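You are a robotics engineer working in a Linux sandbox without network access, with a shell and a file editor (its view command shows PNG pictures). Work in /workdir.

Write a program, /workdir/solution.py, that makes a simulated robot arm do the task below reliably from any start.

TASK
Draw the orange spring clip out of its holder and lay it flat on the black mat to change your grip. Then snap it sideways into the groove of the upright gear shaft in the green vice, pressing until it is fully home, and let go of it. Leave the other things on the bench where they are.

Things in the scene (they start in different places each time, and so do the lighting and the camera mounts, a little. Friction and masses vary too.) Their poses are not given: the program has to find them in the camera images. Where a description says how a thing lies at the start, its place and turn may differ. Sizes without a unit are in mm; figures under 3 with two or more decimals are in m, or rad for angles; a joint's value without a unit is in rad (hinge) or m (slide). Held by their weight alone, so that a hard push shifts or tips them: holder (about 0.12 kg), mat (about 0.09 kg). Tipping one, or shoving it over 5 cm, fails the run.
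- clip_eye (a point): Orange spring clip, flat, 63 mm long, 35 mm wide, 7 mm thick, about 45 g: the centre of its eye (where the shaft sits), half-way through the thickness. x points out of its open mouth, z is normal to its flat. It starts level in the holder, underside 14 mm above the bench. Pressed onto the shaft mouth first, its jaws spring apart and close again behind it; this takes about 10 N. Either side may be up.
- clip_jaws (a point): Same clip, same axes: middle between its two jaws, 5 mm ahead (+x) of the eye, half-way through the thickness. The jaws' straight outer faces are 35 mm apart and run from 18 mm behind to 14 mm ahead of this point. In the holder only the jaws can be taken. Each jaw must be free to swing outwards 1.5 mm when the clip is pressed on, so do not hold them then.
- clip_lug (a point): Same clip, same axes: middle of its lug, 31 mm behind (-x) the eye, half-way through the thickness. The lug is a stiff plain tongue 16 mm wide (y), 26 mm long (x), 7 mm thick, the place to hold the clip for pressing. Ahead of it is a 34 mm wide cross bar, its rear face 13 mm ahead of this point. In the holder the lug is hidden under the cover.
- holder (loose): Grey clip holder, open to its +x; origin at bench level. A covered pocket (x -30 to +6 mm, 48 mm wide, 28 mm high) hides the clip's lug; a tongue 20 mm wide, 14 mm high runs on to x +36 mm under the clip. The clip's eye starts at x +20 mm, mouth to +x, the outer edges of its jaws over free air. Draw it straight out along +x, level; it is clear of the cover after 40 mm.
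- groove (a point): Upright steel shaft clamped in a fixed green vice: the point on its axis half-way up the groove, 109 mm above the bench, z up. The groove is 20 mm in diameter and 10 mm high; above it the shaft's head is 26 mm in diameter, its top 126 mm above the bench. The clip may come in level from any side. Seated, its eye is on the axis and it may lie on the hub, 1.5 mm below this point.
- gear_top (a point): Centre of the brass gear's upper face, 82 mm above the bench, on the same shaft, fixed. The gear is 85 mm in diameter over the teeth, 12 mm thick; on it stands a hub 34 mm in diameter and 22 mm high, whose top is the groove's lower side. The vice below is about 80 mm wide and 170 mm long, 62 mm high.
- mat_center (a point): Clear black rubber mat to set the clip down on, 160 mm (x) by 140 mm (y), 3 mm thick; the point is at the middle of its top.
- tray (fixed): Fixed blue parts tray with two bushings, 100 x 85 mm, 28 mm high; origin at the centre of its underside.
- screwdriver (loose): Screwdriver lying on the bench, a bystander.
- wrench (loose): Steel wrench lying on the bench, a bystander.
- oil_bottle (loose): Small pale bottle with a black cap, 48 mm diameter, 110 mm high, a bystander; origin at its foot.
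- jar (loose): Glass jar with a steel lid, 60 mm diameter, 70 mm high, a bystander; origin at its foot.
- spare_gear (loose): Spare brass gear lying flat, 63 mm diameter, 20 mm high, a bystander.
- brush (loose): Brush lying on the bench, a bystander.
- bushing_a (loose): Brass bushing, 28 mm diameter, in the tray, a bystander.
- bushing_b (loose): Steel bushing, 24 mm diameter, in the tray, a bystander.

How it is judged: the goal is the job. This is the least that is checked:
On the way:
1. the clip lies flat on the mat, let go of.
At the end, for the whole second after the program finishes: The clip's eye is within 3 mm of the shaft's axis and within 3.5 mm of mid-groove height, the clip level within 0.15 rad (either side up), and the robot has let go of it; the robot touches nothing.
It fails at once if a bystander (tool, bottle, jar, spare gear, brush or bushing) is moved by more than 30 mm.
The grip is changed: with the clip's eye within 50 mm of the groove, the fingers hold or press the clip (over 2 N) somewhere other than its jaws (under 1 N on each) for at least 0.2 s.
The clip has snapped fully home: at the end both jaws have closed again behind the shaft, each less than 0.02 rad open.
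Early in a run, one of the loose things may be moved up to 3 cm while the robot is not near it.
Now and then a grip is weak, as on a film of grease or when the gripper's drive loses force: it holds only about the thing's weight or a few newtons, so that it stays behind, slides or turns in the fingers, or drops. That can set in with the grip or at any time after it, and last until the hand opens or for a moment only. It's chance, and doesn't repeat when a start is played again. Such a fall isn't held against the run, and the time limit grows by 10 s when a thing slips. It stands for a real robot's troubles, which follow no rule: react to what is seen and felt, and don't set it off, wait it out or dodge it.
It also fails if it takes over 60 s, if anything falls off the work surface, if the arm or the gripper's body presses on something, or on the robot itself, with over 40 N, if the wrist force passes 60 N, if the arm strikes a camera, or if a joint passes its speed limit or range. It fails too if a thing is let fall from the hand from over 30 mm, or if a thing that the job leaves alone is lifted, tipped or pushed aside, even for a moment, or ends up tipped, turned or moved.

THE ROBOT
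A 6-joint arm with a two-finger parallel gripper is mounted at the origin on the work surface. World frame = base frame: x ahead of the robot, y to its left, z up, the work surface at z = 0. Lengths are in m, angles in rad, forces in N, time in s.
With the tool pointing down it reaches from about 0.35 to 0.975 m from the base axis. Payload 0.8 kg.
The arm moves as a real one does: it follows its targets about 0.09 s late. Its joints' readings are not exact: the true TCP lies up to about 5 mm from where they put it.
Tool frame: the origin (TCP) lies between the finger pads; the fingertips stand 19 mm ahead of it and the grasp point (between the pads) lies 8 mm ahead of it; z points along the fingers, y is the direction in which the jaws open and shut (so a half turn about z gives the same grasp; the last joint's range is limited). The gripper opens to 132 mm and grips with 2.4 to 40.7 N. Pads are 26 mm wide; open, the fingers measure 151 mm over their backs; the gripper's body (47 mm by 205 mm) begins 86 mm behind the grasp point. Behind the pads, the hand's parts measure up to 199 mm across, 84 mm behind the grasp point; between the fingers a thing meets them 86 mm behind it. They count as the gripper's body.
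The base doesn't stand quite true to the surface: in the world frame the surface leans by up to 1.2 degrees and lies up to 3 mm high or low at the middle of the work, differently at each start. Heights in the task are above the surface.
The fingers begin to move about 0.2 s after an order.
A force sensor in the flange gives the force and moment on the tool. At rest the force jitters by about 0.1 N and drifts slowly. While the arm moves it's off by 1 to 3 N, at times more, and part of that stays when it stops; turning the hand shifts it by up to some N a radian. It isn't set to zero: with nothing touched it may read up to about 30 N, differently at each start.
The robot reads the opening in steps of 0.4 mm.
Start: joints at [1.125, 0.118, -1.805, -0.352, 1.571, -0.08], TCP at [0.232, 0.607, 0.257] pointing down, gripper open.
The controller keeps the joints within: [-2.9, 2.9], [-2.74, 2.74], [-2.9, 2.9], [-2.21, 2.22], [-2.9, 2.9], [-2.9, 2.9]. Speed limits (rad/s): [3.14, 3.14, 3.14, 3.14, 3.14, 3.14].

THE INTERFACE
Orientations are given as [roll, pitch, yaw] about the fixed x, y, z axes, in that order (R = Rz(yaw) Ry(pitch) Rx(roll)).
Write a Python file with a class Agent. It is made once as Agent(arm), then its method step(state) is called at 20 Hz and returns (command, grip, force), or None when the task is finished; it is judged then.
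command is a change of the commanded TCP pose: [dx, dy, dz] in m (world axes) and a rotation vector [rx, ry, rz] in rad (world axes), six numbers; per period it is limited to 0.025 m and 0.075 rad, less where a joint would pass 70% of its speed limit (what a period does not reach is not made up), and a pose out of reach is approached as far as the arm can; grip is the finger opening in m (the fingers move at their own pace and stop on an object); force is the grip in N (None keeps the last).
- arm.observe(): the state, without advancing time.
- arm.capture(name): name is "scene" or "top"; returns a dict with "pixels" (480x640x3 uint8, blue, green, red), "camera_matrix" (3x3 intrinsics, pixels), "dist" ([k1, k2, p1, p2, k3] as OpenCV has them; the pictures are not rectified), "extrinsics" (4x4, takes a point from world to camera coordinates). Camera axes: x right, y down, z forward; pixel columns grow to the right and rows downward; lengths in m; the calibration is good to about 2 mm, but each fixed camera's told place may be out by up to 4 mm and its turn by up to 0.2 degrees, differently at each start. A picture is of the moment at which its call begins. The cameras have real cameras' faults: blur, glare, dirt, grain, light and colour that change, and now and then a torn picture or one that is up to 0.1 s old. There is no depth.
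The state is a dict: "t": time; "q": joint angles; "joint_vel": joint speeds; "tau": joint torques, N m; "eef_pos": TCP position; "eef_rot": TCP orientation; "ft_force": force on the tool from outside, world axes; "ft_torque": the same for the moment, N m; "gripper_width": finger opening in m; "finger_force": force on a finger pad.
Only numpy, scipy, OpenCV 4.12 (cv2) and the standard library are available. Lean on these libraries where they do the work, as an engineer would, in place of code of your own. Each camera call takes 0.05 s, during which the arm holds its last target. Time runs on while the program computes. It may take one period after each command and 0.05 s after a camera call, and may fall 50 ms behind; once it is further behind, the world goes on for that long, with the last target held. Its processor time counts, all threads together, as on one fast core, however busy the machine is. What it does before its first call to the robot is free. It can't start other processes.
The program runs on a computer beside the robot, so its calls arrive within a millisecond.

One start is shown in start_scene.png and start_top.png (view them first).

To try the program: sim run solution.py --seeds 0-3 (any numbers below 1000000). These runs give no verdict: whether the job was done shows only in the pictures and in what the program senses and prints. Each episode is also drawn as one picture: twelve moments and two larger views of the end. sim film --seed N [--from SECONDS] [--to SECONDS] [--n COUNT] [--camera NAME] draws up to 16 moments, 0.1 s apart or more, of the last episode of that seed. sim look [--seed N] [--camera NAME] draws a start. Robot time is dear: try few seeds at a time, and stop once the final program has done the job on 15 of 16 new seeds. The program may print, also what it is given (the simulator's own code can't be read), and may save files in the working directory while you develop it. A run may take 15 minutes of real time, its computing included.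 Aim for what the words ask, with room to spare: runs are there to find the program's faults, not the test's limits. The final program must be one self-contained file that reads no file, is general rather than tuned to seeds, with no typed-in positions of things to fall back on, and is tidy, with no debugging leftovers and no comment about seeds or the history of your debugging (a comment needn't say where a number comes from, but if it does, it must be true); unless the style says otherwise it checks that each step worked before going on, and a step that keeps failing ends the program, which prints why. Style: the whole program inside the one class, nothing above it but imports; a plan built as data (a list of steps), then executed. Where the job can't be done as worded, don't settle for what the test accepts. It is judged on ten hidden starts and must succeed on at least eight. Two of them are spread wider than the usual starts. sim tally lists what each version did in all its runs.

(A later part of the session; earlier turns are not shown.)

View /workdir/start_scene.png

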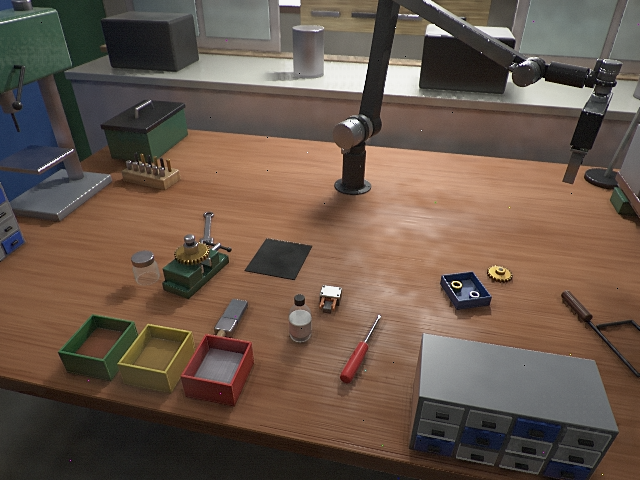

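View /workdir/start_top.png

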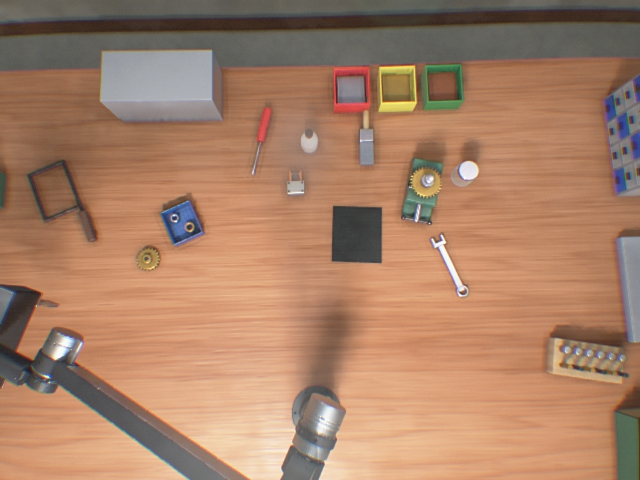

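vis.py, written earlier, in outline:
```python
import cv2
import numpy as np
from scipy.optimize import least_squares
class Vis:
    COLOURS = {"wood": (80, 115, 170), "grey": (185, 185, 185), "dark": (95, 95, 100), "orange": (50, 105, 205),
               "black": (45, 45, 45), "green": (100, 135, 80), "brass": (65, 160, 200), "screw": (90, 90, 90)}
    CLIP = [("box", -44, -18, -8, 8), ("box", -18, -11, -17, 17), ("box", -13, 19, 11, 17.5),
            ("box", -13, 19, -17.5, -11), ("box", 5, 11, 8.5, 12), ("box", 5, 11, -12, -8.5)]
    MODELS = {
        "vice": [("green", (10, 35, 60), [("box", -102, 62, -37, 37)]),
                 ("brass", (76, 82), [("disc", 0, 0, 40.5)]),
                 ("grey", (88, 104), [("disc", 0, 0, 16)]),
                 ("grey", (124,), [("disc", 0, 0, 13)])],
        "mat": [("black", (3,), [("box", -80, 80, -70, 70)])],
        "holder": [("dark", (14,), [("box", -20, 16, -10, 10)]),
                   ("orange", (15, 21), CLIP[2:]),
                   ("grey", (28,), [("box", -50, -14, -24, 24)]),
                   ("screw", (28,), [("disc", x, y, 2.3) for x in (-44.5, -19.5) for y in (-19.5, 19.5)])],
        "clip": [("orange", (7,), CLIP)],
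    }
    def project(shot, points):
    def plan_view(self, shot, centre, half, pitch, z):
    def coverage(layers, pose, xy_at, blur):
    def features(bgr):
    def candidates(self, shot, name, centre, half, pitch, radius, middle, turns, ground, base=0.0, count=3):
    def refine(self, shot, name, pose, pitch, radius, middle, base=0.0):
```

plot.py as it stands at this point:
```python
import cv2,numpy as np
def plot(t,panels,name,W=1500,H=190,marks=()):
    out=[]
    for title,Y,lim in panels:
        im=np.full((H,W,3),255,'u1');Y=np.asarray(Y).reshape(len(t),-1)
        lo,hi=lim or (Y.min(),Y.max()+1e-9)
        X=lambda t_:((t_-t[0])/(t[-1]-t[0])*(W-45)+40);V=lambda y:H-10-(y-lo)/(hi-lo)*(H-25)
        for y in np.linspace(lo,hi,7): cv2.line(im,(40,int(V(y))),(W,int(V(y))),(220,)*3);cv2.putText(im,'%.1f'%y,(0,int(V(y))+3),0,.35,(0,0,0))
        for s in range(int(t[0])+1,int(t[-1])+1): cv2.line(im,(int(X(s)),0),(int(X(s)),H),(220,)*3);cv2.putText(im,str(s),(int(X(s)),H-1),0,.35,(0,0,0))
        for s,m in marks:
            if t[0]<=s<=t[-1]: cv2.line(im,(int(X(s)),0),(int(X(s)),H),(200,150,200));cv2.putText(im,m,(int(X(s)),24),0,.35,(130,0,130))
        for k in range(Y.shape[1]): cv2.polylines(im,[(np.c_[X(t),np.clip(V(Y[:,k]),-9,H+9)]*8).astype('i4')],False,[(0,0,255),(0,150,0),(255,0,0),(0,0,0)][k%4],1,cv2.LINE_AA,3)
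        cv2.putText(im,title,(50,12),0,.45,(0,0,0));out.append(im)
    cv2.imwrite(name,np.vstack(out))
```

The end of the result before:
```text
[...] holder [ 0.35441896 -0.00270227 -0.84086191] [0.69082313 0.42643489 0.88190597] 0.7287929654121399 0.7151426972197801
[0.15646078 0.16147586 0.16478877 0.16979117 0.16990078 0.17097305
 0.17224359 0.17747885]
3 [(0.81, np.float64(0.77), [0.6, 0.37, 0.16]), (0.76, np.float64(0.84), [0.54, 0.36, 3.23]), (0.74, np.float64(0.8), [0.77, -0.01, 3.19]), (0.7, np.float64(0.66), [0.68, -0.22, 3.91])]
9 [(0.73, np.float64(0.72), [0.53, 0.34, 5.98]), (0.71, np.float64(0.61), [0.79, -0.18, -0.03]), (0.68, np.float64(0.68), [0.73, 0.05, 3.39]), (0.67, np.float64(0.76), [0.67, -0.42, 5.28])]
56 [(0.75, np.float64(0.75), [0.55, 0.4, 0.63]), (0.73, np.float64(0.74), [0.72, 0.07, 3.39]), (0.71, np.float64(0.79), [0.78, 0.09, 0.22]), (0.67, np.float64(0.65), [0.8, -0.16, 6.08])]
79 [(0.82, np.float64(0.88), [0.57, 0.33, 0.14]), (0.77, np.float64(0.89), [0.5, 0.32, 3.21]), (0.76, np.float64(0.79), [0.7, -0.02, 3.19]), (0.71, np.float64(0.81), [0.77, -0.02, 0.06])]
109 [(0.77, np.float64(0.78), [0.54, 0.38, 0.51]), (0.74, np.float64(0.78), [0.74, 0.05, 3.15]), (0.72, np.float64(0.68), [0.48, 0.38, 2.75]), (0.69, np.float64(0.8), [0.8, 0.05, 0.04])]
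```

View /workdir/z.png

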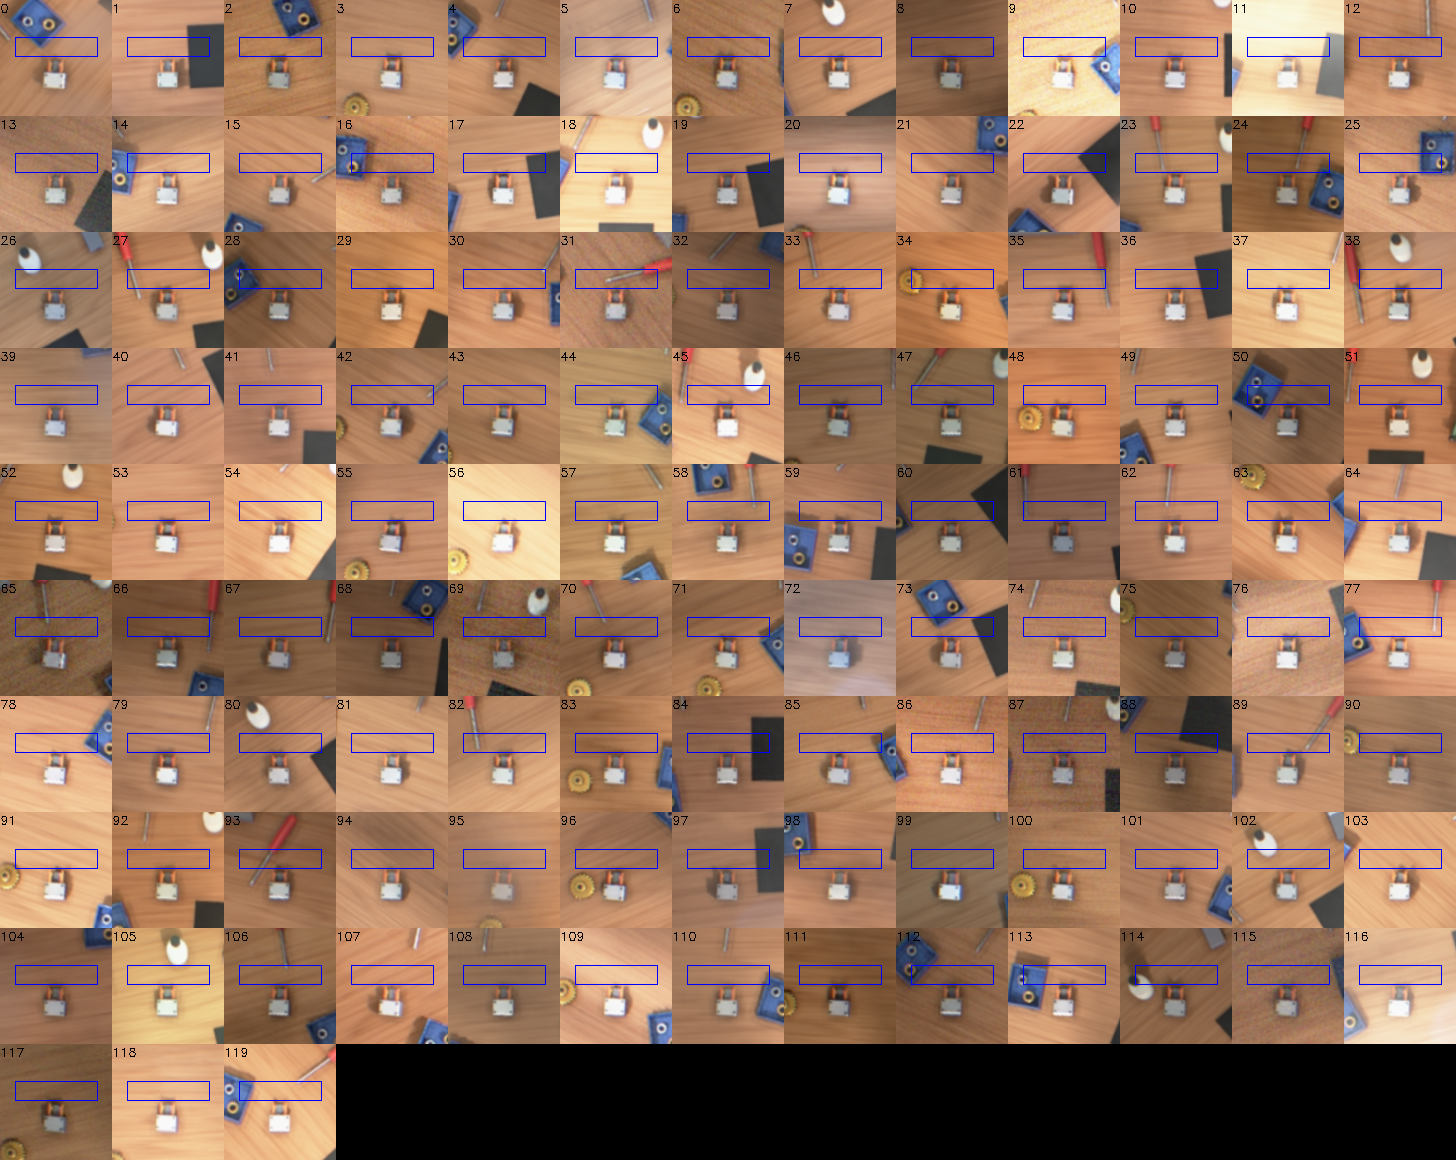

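```bash
cd /workdir; cat > t.py <<'E'
import pickle,numpy as np
from vis import Vis
np.set_printoptions(precision=2,suppress=True,linewidth=200)
R=pickle.load(open('R.pkl','rb'))
def f(c):
    F=Vis.features(np.clip(c[3],0,255));red=F[:,0]+F[:,1]
    return [c[0],c[1],red[0],red[2]-red[0],red[0]-red[1],red[0]-red[3],4*(F[3,2]-F[1,2]),4*(F[3,2]-F[4,2]),red[3]]
T=np.array([f(r['holder'][0]) for r in R]);Fa=np.array([f(c) for r in R for c in r['holder'][1:]])
print('ncc fit bg jaw tongue cover cover-tongue screw coverred')
for A in(T,Fa): print(np.percentile(A,[0,2,10,50,90,98,100],axis=0))
ok=lambda A:(A[:,3]>.05)&(A[:,4]>.1)&(A[:,5]>.1)&(A[:,7]>0)
print(ok(T).sum(),ok(Fa).sum());print(Fa[ok(Fa)])
E
python3 t.py
```

```text
ncc fit bg jaw tongue cover cover-tongue screw coverred
[[ 0.73  0.72  0.16  0.    0.16  0.31  0.32  0.02 -0.22]
 [ 0.77  0.75  0.31  0.02  0.3   0.35  0.35  0.1  -0.13]
 [ 0.82  0.79  0.42  0.08  0.36  0.44  0.48  0.2  -0.05]
 [ 0.87  0.86  0.52  0.18  0.46  0.53  0.64  0.42 -0.01]
 [ 0.9   0.9   0.6   0.26  0.53  0.6   0.78  0.58  0.02]
 [ 0.92  0.93  0.72  0.29  0.56  0.64  0.86  0.65  0.11]
 [ 0.93  0.93  0.78  0.33  0.58  0.67  0.95  0.74  0.14]]
[[ 0.64  0.61  0.14 -0.38 -0.1   0.3  -0.18 -0.02 -0.26]
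 [ 0.69  0.65  0.3  -0.28 -0.02  0.35  0.07  0.04 -0.14]
 [ 0.71  0.69  0.4  -0.2   0.01  0.41  0.15  0.11 -0.05]
 [ 0.74  0.78  0.49 -0.02  0.19  0.49  0.39  0.27  0.  ]
 [ 0.77  0.86  0.57  0.04  0.31  0.57  0.65  0.98  0.06]
 [ 0.78  0.9   0.71  0.1   0.38  0.62  1.1   1.22  0.13]
 [ 0.79  0.93  0.79  0.25  0.43  0.66  1.22  1.44  0.2 ]]
111 15
[[ 0.7   0.66  0.43  0.05  0.14  0.48  0.18  0.41 -0.04]
 [ 0.71  0.61  0.39  0.25  0.23  0.37 -0.03  0.33  0.02]
 [ 0.7   0.7   0.41  0.05  0.14  0.45  0.15  0.75 -0.03]
 [ 0.72  0.76  0.45  0.06  0.11  0.46  0.36  0.12 -0.01]
 [ 0.67  0.65  0.4   0.17  0.25  0.38 -0.02  0.34  0.02]
 [ 0.72  0.7   0.52  0.1   0.16  0.54  0.23  0.48 -0.02]
 [ 0.71  0.7   0.54  0.07  0.25  0.59  0.4   1.22 -0.06]
 [ 0.69  0.65  0.51  0.22  0.15  0.55 -0.18  0.57 -0.04]
 [ 0.76  0.69  0.59  0.06  0.23  0.59  0.35  1.26  0.  ]
 [ 0.71  0.69  0.45  0.08  0.12  0.44  0.05  0.5   0.  ]
 [ 0.71  0.69  0.46  0.08  0.12  0.53  0.2   0.44 -0.06]
 [ 0.71  0.7   0.5   0.07  0.17  0.57  0.15  0.3  -0.07]
 [ 0.73  0.75  0.59  0.06  0.14  0.56  0.26  0.18  0.03]
 [ 0.7   0.67  0.5   0.09  0.12  0.52  0.13  0.45 -0.02]
 [ 0.74  0.7   0.48  0.05  0.16  0.48  0.25  0.56 -0.  ]]
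```

```bash
cd /workdir; cat > solution.py <<'E'
import cv2
import numpy as np
from scipy.optimize import least_squares
from scipy.spatial.transform import Rotation


class Agent:
    """Draws the spring clip from its holder, changes grip on the mat and snaps it onto the shaft.

    The overhead camera finds things to a few millimetres. Touch supplies heights, the shaft's
    axis and the offset between camera and arm. The hand always points down; its place is given
    as the point between the fingertips, and a pose in the plane is (x, y, yaw).
    Steps are generators that yield once per control period and raise Failed when a check fails.
    """

    class Failed(Exception):
        """A step's check did not pass."""

    DT = 0.05
    TRIES = 3
    UP = np.array([0.0, 0.0, 1.0])

    # Arm: shoulder height, link lengths, and the target offset that overcomes friction in joints 2-4.
    SHOULDER, UPPER_ARM, FOREARM = 0.2072, 0.4255, 0.4641
    STICTION = np.array([0.0040, 0.0053, 0.0018])
    TIP = 0.019
    WRIST_TURN = 2.65
    CRUISE = 0.142

    # Parts, in m. Places along the clip are measured from its eye.
    GEAR_TOP, HUB_DIAMETER, GROOVE = 0.082, 0.034, 0.109
    COVER_TOP, COVER_MIDDLE, DRAW = 0.028, -0.032, 0.040
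    MAT_TOP, CLIP_THICKNESS = 0.003, 0.007
    JAWS_WIDTH, JAWS_HOLD = 0.035, 0.008
    LUG_WIDTH, LUG_HOLD = 0.016, -0.035
    GRIP_FORCE, HOME_FORCE = 38.0, 18.0

    # Looks of the things: layers of (colour, heights, shapes), bottom first, in mm.
    COLOURS = {"wood": (80, 115, 170), "grey": (185, 185, 185), "dark": (95, 95, 100),
               "orange": (50, 105, 205), "black": (45, 45, 45), "green": (100, 135, 80),
               "brass": (65, 160, 200)}
    JAWS = [("box", -13, 19, 11, 17.5), ("box", -13, 19, -17.5, -11),
            ("box", 5, 11, 8.5, 12), ("box", 5, 11, -12, -8.5)]
    CLIP = JAWS + [("box", -44, -17, -8, 8), ("box", -18, -11, -17, 17)]
    # middle and radius bound the patch that is compared; pitch is the search grid, all in m.
    MODELS = {
        "vice": dict(middle=-0.02, radius=0.1, pitch=0.005, turns=18, z=0.082, layers=[
            ("green", (10, 35, 60), [("box", -102, 62, -37, 37)]),
            ("brass", (76, 82), [("disc", 0, 0, 40.5)]),
            ("grey", (88, 104), [("disc", 0, 0, 16)]),
            ("grey", (124,), [("disc", 0, 0, 13)])]),
        "mat": dict(middle=0.0, radius=0.115, pitch=0.007, turns=24, z=0.003, layers=[
            ("black", (3,), [("box", -80, 80, -70, 70)])]),
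        "holder": dict(middle=-0.016, radius=0.046, pitch=0.003, turns=20, z=0.021, layers=[
            ("dark", (14,), [("box", -20, 16, -10, 10)]),
            ("orange", (15, 21), JAWS),
            ("grey", (28,), [("box", -50, -14, -24, 24)]),
            ("dark", (28,), [("disc", x, y, 2.3) for x in (-44, -20) for y in (-18, 18)])]),
        "clip": dict(middle=-0.012, radius=0.042, pitch=0.003, turns=24, z=0.007, layers=[
            ("orange", (7,), CLIP)]),
    }
    MODELS["gear"] = dict(MODELS["vice"], middle=0.0, radius=0.058)
    MODELS["seated"] = dict(MODELS["gear"], z=0.111, layers=[
        ("brass", (82,), [("disc", 0, 0, 40.5)]),
        ("grey", (104,), [("disc", 0, 0, 17)]),
        ("orange", (111,), CLIP),
        ("grey", (124,), [("disc", 0, 0, 13)])])
    WORKSPACE = ((0.55, 0.0), (0.28, 0.56))

    def __init__(self, arm):
        cv2.setNumThreads(1)
        self.arm = arm
        # (name, action, where the clip must be for the step to apply, step to go back to on failure)
        self.plan = [
            ("survey the bench", self.survey, None, "survey the bench"),
            ("feel the shaft", self.feel_shaft, None, "survey the bench"),
            ("find the clip", self.find_clip, None, "find the clip"),
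            ("grip the jaws in the holder", self.grip_in_holder, "holder", "find the clip"),
            ("draw the clip out", self.draw_out, "jaws", "find the clip"),
            ("pick the clip up again", self.pick_up, "astray", "find the clip"),
            ("lay the clip on the mat", self.lay_on_mat, "hand", "find the clip"),
            ("check that it lies flat", self.check_on_mat, "laid", "find the clip"),
            ("grip the lug", self.grip_lug, "flat", "find the clip"),
            ("carry it to the groove", self.carry_to_groove, "lug", "find the clip"),
            ("press it home", self.press_home, "lug", "find the clip"),
            ("let go", self.let_go, "lug", "find the clip"),
            ("check that it is seated", self.check_seated, "shaft", "find the clip"),
        ]
        self.routine = self.execute()
        self.state = None
        self.opening, self.force = 0.06, 10.0
        self.held_width = None
        self.where, self.has_lain = "holder", False
        self.touches = []
        self.shift = np.zeros(2)
        self.friction_side, self.friction_kick = np.zeros(3), np.zeros(3)
        self.dither = 2e-5

    # ------------------------------------------------------------------ execution

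    def step(self, state):
        first = self.state is None
        self.state = state
        self.turn = Rotation.from_euler("xyz", state["eef_rot"])
        self.tip = state["eef_pos"] + self.turn.apply([0, 0, self.TIP])
        if first:
            self.target, self.yaw = self.tip.copy(), state["eef_rot"][2]
            self.sent = (np.array(state["eef_pos"]), self.turn)
        before = self.target.copy()
        if next(self.routine, "finished") == "finished":
            return None
        return self.command(self.target - before), self.opening, self.force

    def execute(self):
        names = [row[0] for row in self.plan]
        failures = dict.fromkeys(names, 0)
        index = 0
        while index < len(self.plan):
            name, action, where, fallback = self.plan[index]
            index += 1
            if where not in (None, self.where):
                continue
            try:
                yield from action()
            except self.Failed as why:
                failures[name] += 1
                if failures[name] >= self.TRIES:
                    print(f"Giving up: could not {name}: {why}")
                    return
                print(f"{self.state['t']:.1f} s: could not {name}: {why}; trying again")
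                index = names.index(fallback)
        print("The clip is seated on the shaft.")

    def require(self, condition, why):
        if not condition:
            raise self.Failed(why)

    # ------------------------------------------------------------------ the steps

    def survey(self):
        shot = yield from self.photograph()
        score, pose = self.search(shot, "vice", *self.WORKSPACE)[0]
        self.require(score > 0.55, "the vice is not to be seen")
        _, self.vice, _ = self.fit(shot, "gear", pose)

    def feel_shaft(self):
        """Touch the gear for height, and pinch the hub two ways for the axis."""
        axis = self.vice[:2].copy()
        self.heading = self.azimuth(axis)
        self.opening, self.touches = 0.062, []
        yield from self.travel([*axis, self.CRUISE], self.heading + np.pi / 2)
        yield from self.wait(0.5)
        self.sent = (np.array(self.state["eef_pos"]), self.turn)
        yield from self.glide([*axis, self.GEAR_TOP + 0.018])
        gear = yield from self.touch_down(self.GEAR_TOP - 0.02, 0.03)
        self.require(gear < self.GEAR_TOP + 0.016, "the fingers met the shaft before the gear")
        yield from self.glide([*axis, gear + 0.007], settle=0.003)
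        axis = yield from self.pinch_hub(axis)
        yield from self.glide([*axis, gear + 0.007], self.heading, settle=0.003)
        axis = yield from self.pinch_hub(axis)
        self.opening = 0.046
        yield from self.glide([*axis, gear + 0.003])
        gear = yield from self.touch_down(gear - 0.004, 0.015, self.GEAR_TOP)
        self.shaft = np.array([*axis, gear - self.GEAR_TOP + self.GROOVE])
        self.shift = axis - self.vice[:2] - self.slope_of_view(axis) * (gear - self.GEAR_TOP)
        self.opening = 0.062
        yield from self.glide([*axis, self.surface(axis) + self.CRUISE])

    def find_clip(self):
        """Look afresh: things may have been moved, and the clip may have slipped."""
        if self.held_width:
            yield from self.lay_on_mat()
        if not hasattr(self, "before"):
            shot = yield from self.photograph()
            self.find_mat(shot)
            self.find_holder(shot, *self.WORKSPACE)
            self.before = shot
            return
        shot = yield from self.look_at(self.last_seen)
        self.where, self.clip = self.identify_clip(shot)

    def grip_in_holder(self):
        """Take the height from the holder's cover, then grip the jaws ahead of it."""
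        self.last_seen = self.clip[:2]
        cover = self.along(self.holder, self.COVER_MIDDLE)
        expected = self.surface(cover)
        self.opening = 0.012
        yield from self.travel([*cover, expected + self.COVER_TOP + 0.013], self.hand_yaw(self.clip))
        top = yield from self.touch_down(expected + self.COVER_TOP - 0.016, 0.022, self.COVER_TOP)
        bench = top - self.COVER_TOP
        self.clip[:2] += self.slope_of_view(cover) * (bench - expected)
        jaws = self.along(self.clip, self.JAWS_HOLD)
        self.opening = 0.053
        yield from self.glide([*cover, top + 0.006])
        yield from self.glide([*jaws, top + 0.005])
        yield from self.glide([*jaws, bench + 0.0155], settle=0.001, guard=4)
        yield from self.grip(self.JAWS_WIDTH)
        self.where = "jaws"

    def draw_out(self):
        direction = self.unit(self.clip[2])
        yield from self.glide(self.target + self.DRAW * direction + 0.0012 * self.UP, speed=0.055)
        yield from self.glide(self.target + 0.002 * direction + 0.012 * self.UP)
        self.where = "hand"

    def pick_up(self):
        """Take a clip that lies astray by its jaws."""
        yield from self.grip_lying(self.JAWS_HOLD, self.JAWS_WIDTH)
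        self.where = "hand"

    def lay_on_mat(self):
        """Set the clip down facing the way it will be pressed, clear of the shaft."""
        away = self.mat[:2] - self.shaft[:2]
        spot = self.mat[:2] + away * np.clip(0.19 / np.linalg.norm(away) - 1, 0, 0.15)
        offset = self.hold_at - self.MODELS["clip"]["middle"]
        pose = np.array([*spot, self.heading])
        yaw = self.within_wrist(self.heading + self.hold_turn, spot)
        pose[2] = yaw - self.hold_turn
        spot = self.along(pose, offset)
        expected = self.surface(spot) + self.MAT_TOP
        yield from self.travel([*spot, expected + 0.012], yaw)
        self.force = 10.0
        yield from self.touch_down(expected - 0.012, 0.022)
        yield from self.glide([*spot, self.tip[2] + 0.0003], duration=0.2)
        yield from self.release()
        self.where, self.last_seen = "laid", pose[:2]

    def check_on_mat(self):
        shot = yield from self.look_at(self.last_seen)
        self.where, self.clip = self.identify_clip(shot)
        self.require(self.where == "flat", "it is not lying on the mat")

    def grip_lug(self):
        yield from self.grip_lying(self.LUG_HOLD, self.LUG_WIDTH)
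        self.where = "lug"

    def carry_to_groove(self):
        self.rise = 0.0
        yield from self.travel(self.press_point(-0.046), self.heading)

    def press_home(self):
        """Press on; where the clip is stopped early tells whether it was too low or too high."""
        for _ in range(4):
            yield from self.glide(self.press_point(-0.040), settle=0.0006)
            short = yield from self.push()
            if short < 0.005:
                return
            self.rise += 0.0016 if short > 0.025 else -0.0016
            yield from self.glide(self.target - (0.044 - short) * self.unit(self.heading))
        raise self.Failed("the clip does not enter the groove")

    def let_go(self):
        yield from self.release()
        self.where, self.last_seen = "shaft", self.shaft[:2]
        yield from self.glide(self.target - 0.008 * self.unit(self.heading) + 0.004 * self.UP)

    def check_seated(self):
        shot = yield from self.look_at(self.shaft[:2])
        self.require(self.is_seated(shot), "the clip is not seen on the shaft")

    # ------------------------------------------------------------------ handling

    def pinch_hub(self, axis):
        """Close lightly on the hub and return the axis, corrected along the closing direction."""
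        across = self.unit(self.yaw + np.pi / 2)
        self.opening, self.force = 0.025, 5.0
        zero = yield from self.mean_force(0.2)
        yield from self.wait(0.3)
        load = (yield from self.mean_force(0.15)) - zero
        excess = self.state["gripper_width"] - self.HUB_DIAMETER
        self.require(-0.002 < excess < 0.026, "the hub is not between the fingers")
        centre = self.tip - np.sign(load @ across) * max(excess, 0) / 2 * across
        self.opening = 0.058
        yield from self.wait(0.2)
        return axis + across[:2] * (across[:2] @ (centre[:2] - axis))

    def grip_lying(self, hold_at, width):
        """Straddle the lying clip, feel for the ground and grip just above it."""
        self.last_seen = self.clip[:2]
        spot = self.along(self.clip, hold_at)
        level = self.MAT_TOP if self.on_mat(spot, 0.0) else 0.0
        expected = self.surface(spot) + level
        self.opening = width + 0.022
        yield from self.travel([*spot, expected + 0.012], self.hand_yaw(self.clip))
        yield from self.settle(0.0025)
        ground = yield from self.touch_down(expected - 0.012, 0.02, level)
        yield from self.glide([*spot, ground + 0.0008], duration=0.15, settle=0.0007)
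        yield from self.grip(width, hold_at)
        self.clip_height = ground + self.CLIP_THICKNESS / 2 - self.tip[2]

    def grip(self, width, hold_at=JAWS_HOLD):
        """Close gently so that the clip lines up with the pads, then firmly."""
        self.opening, self.force = width - 0.012, 8.0
        yield from self.wait(0.45)
        self.force = self.GRIP_FORCE
        yield from self.wait(0.35)
        found = self.state["gripper_width"]
        self.require(abs(found - width) < 0.003, f"the fingers closed to {1000 * found:.0f} mm")
        self.held_width, self.hold_at = found, hold_at
        self.hold_turn = self.wrap(self.yaw - self.clip[2])

    def release(self):
        self.opening, self.held_width = self.state["gripper_width"] + 0.022, None
        yield from self.wait(0.4)
        self.require(self.state["finger_force"] < 2, "the fingers do not come free")

    def press_point(self, eye_at):
        """Where the fingertips belong when the clip's eye is eye_at beyond the shaft's axis."""
        return (self.shaft + (eye_at + self.hold_at) * self.unit(self.heading)
                + (self.rise - self.clip_height) * self.UP)

    def push(self):
        """Advance to a hard stop, yielding sideways; ease off and return how far short of home it was."""
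        ahead, home = self.unit(self.heading), self.press_point(0.0)
        zero = yield from self.mean_force(0.15)
        while True:
            load = self.state["ft_force"] - zero
            short, thrust = (home - self.tip) @ ahead, -load @ ahead
            if thrust > (self.HOME_FORCE if short < 0.0175 else 7.0):
                break
            self.require(short > -0.012, "the clip met no stop")
            aside = load + thrust * ahead
            give = np.sign(aside) * np.clip(np.abs(aside) - 2.0, 0, 4) * 6e-5
            self.target = self.target + give + ahead * self.DT * (0.028 if thrust < 4 else 0.014)
            yield from self.wait(self.DT)
        yield from self.glide(self.tip - 0.0005 * ahead, duration=0.15)
        yield from self.wait(0.15)
        return short

    # ------------------------------------------------------------------ motion

    def command(self, move):
        """The pose change to send for the present target.

        A joint that reverses sticks until its servo has wound up, so it gets a kick that fades as
        the servo takes over. The dither keeps the servo correcting, which it stops doing at rest.
        """
        q = self.state["q"]
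        out, across = self.unit(q[0]), self.unit(q[0] + np.pi / 2)
        shoulder = self.SHOULDER * self.UP
        elbow = shoulder + self.UPPER_ARM * (out * np.sin(q[1]) + self.UP * np.cos(q[1]))
        wrist = elbow + self.FOREARM * (out * np.sin(q[1] - q[2]) + self.UP * np.cos(q[1] - q[2]))
        tcp = self.target + self.TIP * self.UP
        joints = ((across, shoulder), (-across, elbow), (across, wrist))
        jacobian = np.array([np.r_[np.cross(axis, tcp - at), axis] for axis, at in joints]).T
        base = np.r_[np.cross(self.UP, tcp), 0, 0, 0]
        turns = np.linalg.lstsq(np.c_[jacobian, base], np.r_[move, 0, 0, 0], rcond=None)[0][:3]
        side = np.clip(self.friction_side + turns / 0.0005, -1, 1)
        self.friction_kick = 0.83 * self.friction_kick + self.STICTION * (side - self.friction_side)
        self.friction_side, self.dither = side, -self.dither
        kick = jacobian @ self.friction_kick
        place = tcp + kick[:3] + self.dither * self.UP
        turn = Rotation.from_rotvec(kick[3:]) * Rotation.from_euler("xyz", [np.pi, 0, self.yaw])
        shift, twist = place - self.sent[0], (turn * self.sent[1].inv()).as_rotvec()
        shift *= 0.0245 / max(np.linalg.norm(shift), 0.0245)
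        twist *= 0.074 / max(np.linalg.norm(twist), 0.074)
        self.sent = (self.sent[0] + shift, Rotation.from_rotvec(twist) * self.sent[1])
        return np.r_[shift, twist]

    def wait(self, duration):
        """Let time pass, watching that a held clip stays between the fingers."""
        for _ in range(round(duration / self.DT)):
            yield
            if self.held_width:
                self.last_seen = self.tip[:2]
                if self.state["gripper_width"] < self.held_width - 0.004:
                    self.held_width = None
                    raise self.Failed("the clip slipped out of the fingers")

    def mean_force(self, duration):
        samples = []
        for _ in range(round(duration / self.DT)):
            yield from self.wait(self.DT)
            samples.append(self.state["ft_force"])
        return np.mean(samples, axis=0)

    def settle(self, tolerance):
        for _ in range(18):
            if np.linalg.norm(self.tip - self.target) < tolerance:
                return
            yield from self.wait(self.DT)

    def follow(self, path, duration, guard):
        """Follow path(t) -> (place, yaw); back off and fail if something pushes up on the hand."""
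        zero = self.state["ft_force"][2]
        for i in range(1, int(np.ceil(duration / self.DT)) + 1):
            self.target, self.yaw = path(i * self.DT)
            yield from self.wait(self.DT)
            if self.state["ft_force"][2] - zero > guard:
                self.target = self.tip + 0.004 * self.UP
                raise self.Failed("the hand met something unexpected")

    def glide(self, goal, yaw=None, speed=0.2, duration=None, settle=None, guard=14):
        """Move in a straight line."""
        start, start_yaw = self.target.copy(), self.yaw
        move, turn = np.asarray(goal) - start, 0.0 if yaw is None else yaw - start_yaw
        duration = duration or self.time_for(np.linalg.norm(move), speed, turn)

        def path(t):
            return start + move * self.ease(t / duration), start_yaw + turn * self.ease(t / duration)

        yield from self.follow(path, duration, guard)
        if settle:
            yield from self.settle(settle)

    def travel(self, goal, yaw):
        """Go up, across on an arc about the base above all that stands on the bench, and down."""
        start, start_yaw = self.target.copy(), self.yaw
        polar = np.array([[np.hypot(*p[:2]), self.azimuth(p)] for p in (start, goal)])
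        cruise = max(self.surface(start[:2]), self.surface(goal[:2])) + self.CRUISE
        cruise = max(cruise, goal[2])
        span = np.hypot(polar[1, 0] - polar[0, 0], polar[:, 0].max() * (polar[1, 1] - polar[0, 1]))
        up = self.time_for(abs(cruise - start[2]), 0.36)
        over = self.time_for(span, 0.45, yaw - start_yaw)
        down = self.time_for(cruise - goal[2], 0.3)
        over_at = max(up - 0.22, 0.0) if cruise > start[2] + 0.015 else 0.0
        down_at = over_at + over - 0.22

        def path(t):
            share = self.ease((t - over_at) / over)
            radius, angle = polar[0] + share * (polar[1] - polar[0])
            z = (start[2] + (cruise - start[2]) * self.ease(t / up)
                 + (goal[2] - cruise) * self.ease((t - down_at) / down))
            return radius * self.unit(angle) + z * self.UP, start_yaw + share * (yaw - start_yaw)

        yield from self.follow(path, max(down_at + down, over_at + over), 14)

    def touch_down(self, lowest, speed, level=None):
        """Lower the hand until it touches and return the height; level is that spot's above the bench."""
        forces, heights = [self.state["ft_force"][2]], [self.tip[2]]
        while True:
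            self.require(self.target[2] > lowest, "nothing was felt below the hand")
            self.target = self.target - speed * self.DT * self.UP
            yield from self.wait(self.DT)
            forces.append(self.state["ft_force"][2])
            heights.append(self.tip[2])
            load = forces[-1] - np.median(forces[-12:-1])
            stalled = len(heights) > 5 and heights[-2] - heights[-1] < 0.3 * speed * self.DT
            if load > (1.6 if stalled else 5.0):
                break
        height = self.tip[2]
        self.target = np.array([*self.target[:2], height])
        if level is not None:
            self.touches.append((*self.target[:2], height - level))
        return height

    def time_for(self, distance, speed, turn=0.0):
        return max(np.pi / 2 * distance / speed, np.sqrt(distance / 0.22), abs(turn) * np.pi / 2 / 1.42, 0.15)

    @staticmethod
    def ease(share):
        return 0.5 - 0.5 * np.cos(np.pi * np.clip(share, 0, 1))

    # ------------------------------------------------------------------ geometry

    @staticmethod
    def unit(angle):
        return np.array([np.cos(angle), np.sin(angle), 0.0])

    @staticmethod
    def wrap(angle):
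        return (angle + np.pi) % (2 * np.pi) - np.pi

    @staticmethod
    def azimuth(point):
        return np.arctan2(point[1], point[0])

    def along(self, pose, distance):
        return pose[:2] + distance * self.unit(pose[2])[:2]

    def local(self, pose, point):
        return np.array([self.unit(pose[2] + a)[:2] @ (point[:2] - pose[:2]) for a in (0, np.pi / 2)])

    def on_mat(self, point, margin):
        return bool(np.all(np.abs(self.local(self.mat, point)) < np.array([0.08, 0.07]) - margin))

    def within_wrist(self, yaw, point):
        base = self.azimuth(point)
        return base + np.clip(self.wrap(yaw - base), -self.WRIST_TURN, self.WRIST_TURN)

    def hand_yaw(self, pose):
        """The hand faces the way the clip does, or the opposite way if the wrist cannot turn so far."""
        turn = self.wrap(pose[2] - self.azimuth(pose))
        return self.azimuth(pose) + (turn if abs(turn) < self.WRIST_TURN else self.wrap(turn + np.pi))

    def surface(self, point):
        """Bench height: a plane through the touches so far, drawn towards level where they say nothing."""
        if not self.touches:
            return 0.0
        touches = np.array(self.touches)
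        scale = np.array([0.004, 0.012, 0.012])
        rows = np.c_[np.ones(len(touches)), touches[:, :2] - self.WORKSPACE[0]] * scale
        plane = np.linalg.solve(rows.T @ rows + 1e-6 * np.eye(3), rows.T @ touches[:, 2]) * scale
        return plane @ np.r_[1, np.subtract(point, self.WORKSPACE[0])]

    # ------------------------------------------------------------------ finding things

    def look_at(self, point):
        """Empty the hand, move it out of the camera's line to the point, and take a picture."""
        if self.state["gripper_width"] < 0.03:
            self.opening = 0.04
        radius = np.clip(np.hypot(*point), 0.42, 0.7)
        angle = self.azimuth(point) + np.copysign(0.17 / radius, point[1])
        spot = radius * self.unit(angle)[:2]
        yield from self.travel([*spot, self.surface(spot) + self.CRUISE], self.within_wrist(self.yaw, spot))
        yield from self.wait(0.1)
        return (yield from self.photograph(3))

    def find_mat(self, shot):
        score, pose = self.search(shot, "mat", *self.WORKSPACE)[0]
        quality, self.mat, _ = self.fit(shot, "mat", pose)
        self.require(score > 0.5 and quality > 0.6, "the mat is not to be seen")

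    def find_holder(self, shot, centre, reach):
        """Of the best matches, take the one with a grey tongue between orange jaws."""
        rated = []
        for score, pose in self.search(shot, "holder", centre, reach, count=4):
            quality, pose, (ground, tongue, jaws, cover, _) = self.fit(shot, "holder", pose)
            rated.append((score + 0.3 * quality + 0.5 * np.clip(jaws - ground, -0.2, 0.2)
                          + 0.3 * np.clip((ground - tongue) / max(ground - cover, 0.1), 0, 1), pose))
        rating, self.holder = max(rated, key=lambda entry: entry[0])
        self.require(rating > 1.05, "the holder is not to be seen")
        self.clip = self.holder.copy()

    def identify_clip(self, shot):
        """Where the clip is now, and its pose: on the mat, elsewhere, on the shaft or in the holder."""
        for centre, reach, ground, before in ((self.mat[:2], 0.08, "black", None),
                                              (self.last_seen, 0.16, "wood", self.before)):
            for score, pose in self.search(shot, "clip", centre, reach, ground, before, count=2):
                level = self.MAT_TOP if self.on_mat(pose, 0.0) else 0.0
                quality, pose, (around, clip) = self.fit(shot, "clip", pose, level, before)
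                if score < 0.55 or quality < 0.45 or clip - around < 0.08:
                    continue
                drawn, aside = self.local(self.holder, pose)
                if not self.has_lain and -0.01 < drawn < self.DRAW and abs(aside) < 0.01:
                    return "holder", pose
                self.has_lain |= all(self.on_mat(self.along(pose, x), 0.018) for x in (-0.034, 0.019))
                turn = self.wrap(pose[2] - self.azimuth(pose))
                return "flat" if self.has_lain and abs(turn) < self.WRIST_TURN else "astray", pose
        if self.has_lain:
            self.require(self.is_seated(shot), "the clip is not to be seen")
            return "shaft", self.clip
        self.find_holder(shot, self.holder[:2], 0.04)
        return "holder", self.clip

    def is_seated(self, shot):
        quality, pose, colours = self.fit(shot, "seated", np.array([*self.shaft[:2], self.heading]))
        return colours[3] - colours[1] > 0.1

    # ------------------------------------------------------------------ pictures

    def photograph(self, frames=5):
        """Several overhead frames merged, which removes grain and torn frames."""
        shots = [self.arm.capture("top") for _ in range(frames)]
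        stack = [shot["pixels"] for shot in shots]
        total = np.sum(stack, axis=0, dtype=np.float32)
        pixels = (total - np.maximum.reduce(stack) - np.minimum.reduce(stack)) / (frames - 2)
        extrinsics = shots[0]["extrinsics"]
        self.camera = -extrinsics[:3, :3].T @ extrinsics[:3, 3]
        yield from self.wait(self.DT)
        return dict(shots[0], pixels=pixels)

    def slope_of_view(self, point):
        """How far a thing seen at this point lies aside per unit of error in its assumed height."""
        return (self.camera[:2] - point) / self.camera[2]

    def plan_view(self, shot, centre, reach, pitch, z):
        """The picture resampled on a level grid at height z, and that grid."""
        counts = np.round(np.broadcast_to(reach, 2) / pitch)
        axes = [c + pitch * np.arange(-n, n + 1) for c, n in zip(centre, counts)]
        grid = np.stack(np.meshgrid(*axes, indexing="ij"), -1)
        extrinsics, matrix = shot["extrinsics"], shot["camera_matrix"]
        corner = extrinsics @ [*(grid[0, 0] - self.shift), z, 1]
        to_camera = np.c_[pitch * extrinsics[:3, 1], pitch * extrinsics[:3, 0], corner[:3]]
        maps = cv2.initUndistortRectifyMap(matrix, shot["dist"], np.linalg.inv(to_camera), np.eye(3),
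                                           grid.shape[1::-1], cv2.CV_32FC1)
        return cv2.remap(shot["pixels"], *maps, cv2.INTER_LINEAR, borderMode=cv2.BORDER_REPLICATE), grid

    @staticmethod
    def coverage(layers, pose, points_at):
        """The blurred share of ground and of each layer at each point; points_at(z) follows the rays."""
        cos, sin = np.cos(pose[2]), np.sin(pose[2])
        shares, free = [], 1.0
        for _, heights, shapes in reversed(layers):
            distance = np.inf
            for height in heights:
                x, y = np.moveaxis(1000 * (points_at(height / 1000) - pose[:2]), -1, 0)
                x, y = cos * x + sin * y, cos * y - sin * x
                for kind, *v in shapes:
                    if kind == "disc":
                        outside = np.hypot(x - v[0], y - v[1]) - v[2]
                    else:
                        outside = np.maximum(np.maximum(v[0] - x, x - v[1]), np.maximum(v[2] - y, y - v[3]))
                    distance = np.minimum(distance, outside)
            inside = 0.5 - 0.5 * np.tanh(distance / 2.4)
            shares.append(free * inside)
            free = free * (1 - inside)
        return np.stack([free] + shares[::-1], -1)

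    @staticmethod
    def features(bgr):
        """Two colour ratios, which the lighting hardly changes, and a little brightness."""
        blue, green, red = np.moveaxis(np.log(np.maximum(bgr, 0) + 12.0), -1, 0)
        return np.stack([red - green, green - blue, 0.25 * green], -1).astype(np.float32)

    def search(self, shot, name, centre, reach, ground="wood", before=None, count=1):
        """The best (score, pose) matches of a model at any turn; with before, only in what has changed."""
        model = self.MODELS[name]
        window = (centre, np.add(reach, model["radius"]), model["pitch"], self.surface(centre) + model["z"])
        view, grid = self.plan_view(shot, *window)
        view = self.features(view)
        if before:
            view -= self.features(self.plan_view(before, *window)[0])
        n = round(model["radius"] / model["pitch"])
        patch = np.stack(np.meshgrid(*[model["pitch"] * np.arange(-n, n + 1)] * 2, indexing="ij"), -1)
        palette = np.array([self.COLOURS[ground]] + [self.COLOURS[layer[0]] for layer in model["layers"]])
        poses = [np.r_[-model["middle"] * self.unit(a)[:2], a]
                 for a in np.linspace(-np.pi, np.pi, model["turns"], endpoint=False)]
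        templates = [self.features(self.coverage(model["layers"], p, lambda _: patch) @ palette) for p in poses]
        scores = np.array([cv2.matchTemplate(view, t, cv2.TM_CCOEFF_NORMED) for t in templates])
        found = []
        for _ in range(count):
            k, i, j = np.unravel_index(scores.argmax(), scores.shape)
            found.append((float(scores[k, i, j]), poses[k] + [*grid[i + n, j + n], 0]))
            scores[:, max(i - n // 2, 0):i + n // 2 + 1, max(j - n // 2, 0):j + n // 2 + 1] = -1
        return found

    def fit(self, shot, name, pose, level=0.0, before=None):
        """Refine a pose to a fraction of a pixel, with each layer free to take any colour.

        Returns the share of the patch explained, the pose, and the redness of ground and layers.
        """
        model = self.MODELS[name]
        centre, radius = self.along(pose, model["middle"]), model["radius"]
        base = self.surface(centre) + level
        window = (centre, radius, radius / 23, base + model["z"])
        view, grid = self.plan_view(shot, *window)
        if before:
            view = (view + 12) / (self.plan_view(before, *window)[0] + 12) * 128
        keep = np.linalg.norm(grid - centre, axis=-1) < radius
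        view, grid = view[keep], grid[keep]
        slope = (grid - self.camera[:2]) / (window[3] - self.camera[2])
        weights = np.array([[0.25, 0.25, 0.25], [-0.8, 0.0, 0.8], [-0.5, 1.0, -0.5]]).T

        def explain(p):
            shares = self.coverage(model["layers"], p, lambda z: grid + slope * (z - model["z"]))
            design = np.c_[shares, shares[:, :1] * (grid - centre) / radius]
            colours = np.linalg.solve(design.T @ design + 1e-6 * np.eye(design.shape[1]), design.T @ view)
            return ((view - design @ colours) @ weights).ravel(), colours[:-2]

        best = least_squares(lambda p: explain(p)[0], pose, x_scale=[0.001, 0.001, 0.03],
                             method="lm", max_nfev=12, xtol=1e-4, ftol=1e-4)
        quality = 1 - 2 * best.cost / ((view @ weights).var(axis=0).sum() * len(view))
        return quality, best.x, self.features(explain(best.x)[1])[:, :2].sum(axis=1)
E
cat > dbg_tail.py <<'E'


import pickle as _pk, glob as _gl
np.set_printoptions(precision=4, suppress=True, linewidth=200)
_Base = Agent
class Agent(_Base):
    def __init__(s, arm):
        super().__init__(arm); s.log=[]; s.marks=[]; s.shots=[]
        s.fn='/workdir/logs/r%03d.pkl'%len(_gl.glob('/workdir/logs/r*.pkl')); open(s.fn,'wb').close(); print(s.fn)
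        def wrap(n,a):
            def g():
                s.marks.append((s.state['t'],n)); yield from a()
            return g
        s.plan=[(n,wrap(n,a),w,f) for n,a,w,f in s.plan]
    def P(s,*a): print('%.1f'%s.state['t'],*a)
    def step(s,st):
        r=super().step(st); s.log.append((st,s.target.copy(),s.tip.copy(),s.yaw,s.opening))
        if r is None or st['t']>58 and len(s.log)%20==0:
            _pk.dump(dict(log=s.log,marks=s.marks,shots=s.shots,vars={k:v for k,v in vars(s).items() if isinstance(v,(np.ndarray,float))},touches=s.touches),open(s.fn,'wb'))
        if r is None: print(' '.join('%s@%.1f'%(n.split()[0],t) for t,n in s.marks)); print('shift',s.shift,'touch',np.array(s.touches).tolist() and np.array(s.touches)[:,2])
        return r
    def photograph(s,*a):
        r=yield from super().photograph(*a); s.shots.append((s.state['t'],r,s.shift.copy(),list(s.touches))); return r
    def fit(s,shot,name,*a):
        r=super().fit(shot,name,*a)
        if name in('clip','seated'): s.P(name,'q%.2f'%r[0],r[1],r[2].round(2))
        return r
    def push(s):
        r=yield from super().push(); s.P('short %.1f rise %.1f clip_h %.1f'%(r*1e3,s.rise*1e3,s.clip_height*1e3)); return r
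E
cat > run.sh <<'E'
cd /workdir; cat solution.py dbg_tail.py $2 > dbg.py; sim run dbg.py --seeds $1
E
cat > pl.py <<'E'
import pickle,sys,numpy as np
from plot import plot
D=pickle.load(open('logs/r%03d.pkl'%int(sys.argv[1]),'rb'));L=D['log']
if len(sys.argv)>2: L=[l for l in L if float(sys.argv[2])<=l[0]['t']<=float(sys.argv[3])]
t=np.array([l[0]['t'] for l in L]);p=np.array([l[1] for l in L]);m=np.array([l[2] for l in L])
a=np.arctan2(m[:,1],m[:,0])
def loc(v): return np.c_[v[:,0]*np.cos(a)+v[:,1]*np.sin(a),v[:,1]*np.cos(a)-v[:,0]*np.sin(a),v[:,2]]
pd=np.array([np.interp(t-.13,t,p[:,k]) for k in range(3)]).T
F=np.array([l[0]['ft_force'] for l in L]);F=loc(F);F-=np.median(F,0)
plot(t,[('z',np.c_[p[:,2],m[:,2]]*1e3,None),('r',np.c_[loc(p)[:,0],loc(m)[:,0]]*1e3,None),('err r t z',loc(m-pd)*1e3,(-6,6)),('F r t z',F,(-24,24)),('w, ff',[(l[0]['gripper_width']*1e3,l[0]['finger_force']) for l in L],(0,66))],'z.png',H=220,marks=[(x,n[:9]) for x,n in D['marks']])
E
bash run.sh 0
```

```text
seed 0: ran (39.9 s, 0.75 s of it while the program computed)
  peaks (forces smoothed over 0.04 s; joint_speed as a share of its limit): {'wrist_N': 23.45, 'joint_speed': 0.46}
  printed:
    /workdir/logs/r000.pkl
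    24.7 clip q0.90 [ 0.4854 -0.066  -0.5464] [0.15 0.71]
    34.8 short -1.4 rise 0.0 clip_h 2.3
    36.9 seated q0.65 [ 0.5473 -0.2368 -0.1881] [0.28 0.67 1.38 0.62 0.02]
    36.9 s: could not check that it is seated: the clip is not seen on the shaft; trying again
    37.3 clip q0.44 [ 0.5288 -0.1605 -0.2269] [0.18 0.67]
    37.3 clip q0.49 [ 0.4553 -0.1641 -2.7967] [0.25 0.6 ]
    37.3 clip q0.31 [ 0.5484 -0.2675 -1.0369] [0.3 0.6]
    37.3 clip q0.69 [ 0.6673 -0.2047  0.8648] [0.42 0.7 ]
    37.3 seated q0.65 [ 0.5473 -0.2368 -0.1881] [0.28 0.67 1.37 0.62 0.02]
    37.3 s: could not find the clip: the clip is not to be seen; trying again
    37.9 clip q0.44 [ 0.5288 -0.1605 -0.2266] [0.18 0.67]
    37.9 clip q0.49 [ 0.4553 -0.1641 -2.7962] [0.25 0.6 ]
    37.9 clip q0.31 [ 0.5484 -0.2675 -1.0365] [0.3 0.6]
    37.9 clip q0.69 [ 0.6673 -0.2048  0.8649] [0.42 0.7 ]
    37.9 seated q0.65 [ 0.5473 -0.2368 -0.1886] [0.28 0.66 1.36 0.62 0.02]
    37.9 s: could not find the clip: the clip is not to be seen; trying again
    38.4 clip q0.44 [ 0.5288 -0.1604 -0.224 ] [0.18 0.67]
    38.4 clip q0.49 [ 0.4553 -0.1641 -2.7963] [0.25 0.6 ]
    38.4 clip q0.31 [ 0.5484 -0.2675 -1.0366] [0.3 0.6]
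    38.4 clip q0.69 [ 0.6674 -0.2048  0.8646] [0.42 0.7 ]
    38.4 seated q0.65 [ 0.5473 -0.2368 -0.1884] [0.28 0.67 1.37 0.62 0.02]
    Giving up: could not find the clip: the clip is not to be seen
    survey@0.0 feel@0.3 find@12.1 grip@12.4 draw@18.1 lay@19.5 check@22.9 grip@24.7 carry@29.6 press@31.3 let@34.8 check@35.5 find@36.9 find@37.3 find@37.9
    shift [-0.0004  0.0009] touch [0.0022 0.0072 0.004 ]
seed 0 drawn, picture: /workdir/pics/film_27_0.png
1 run
```

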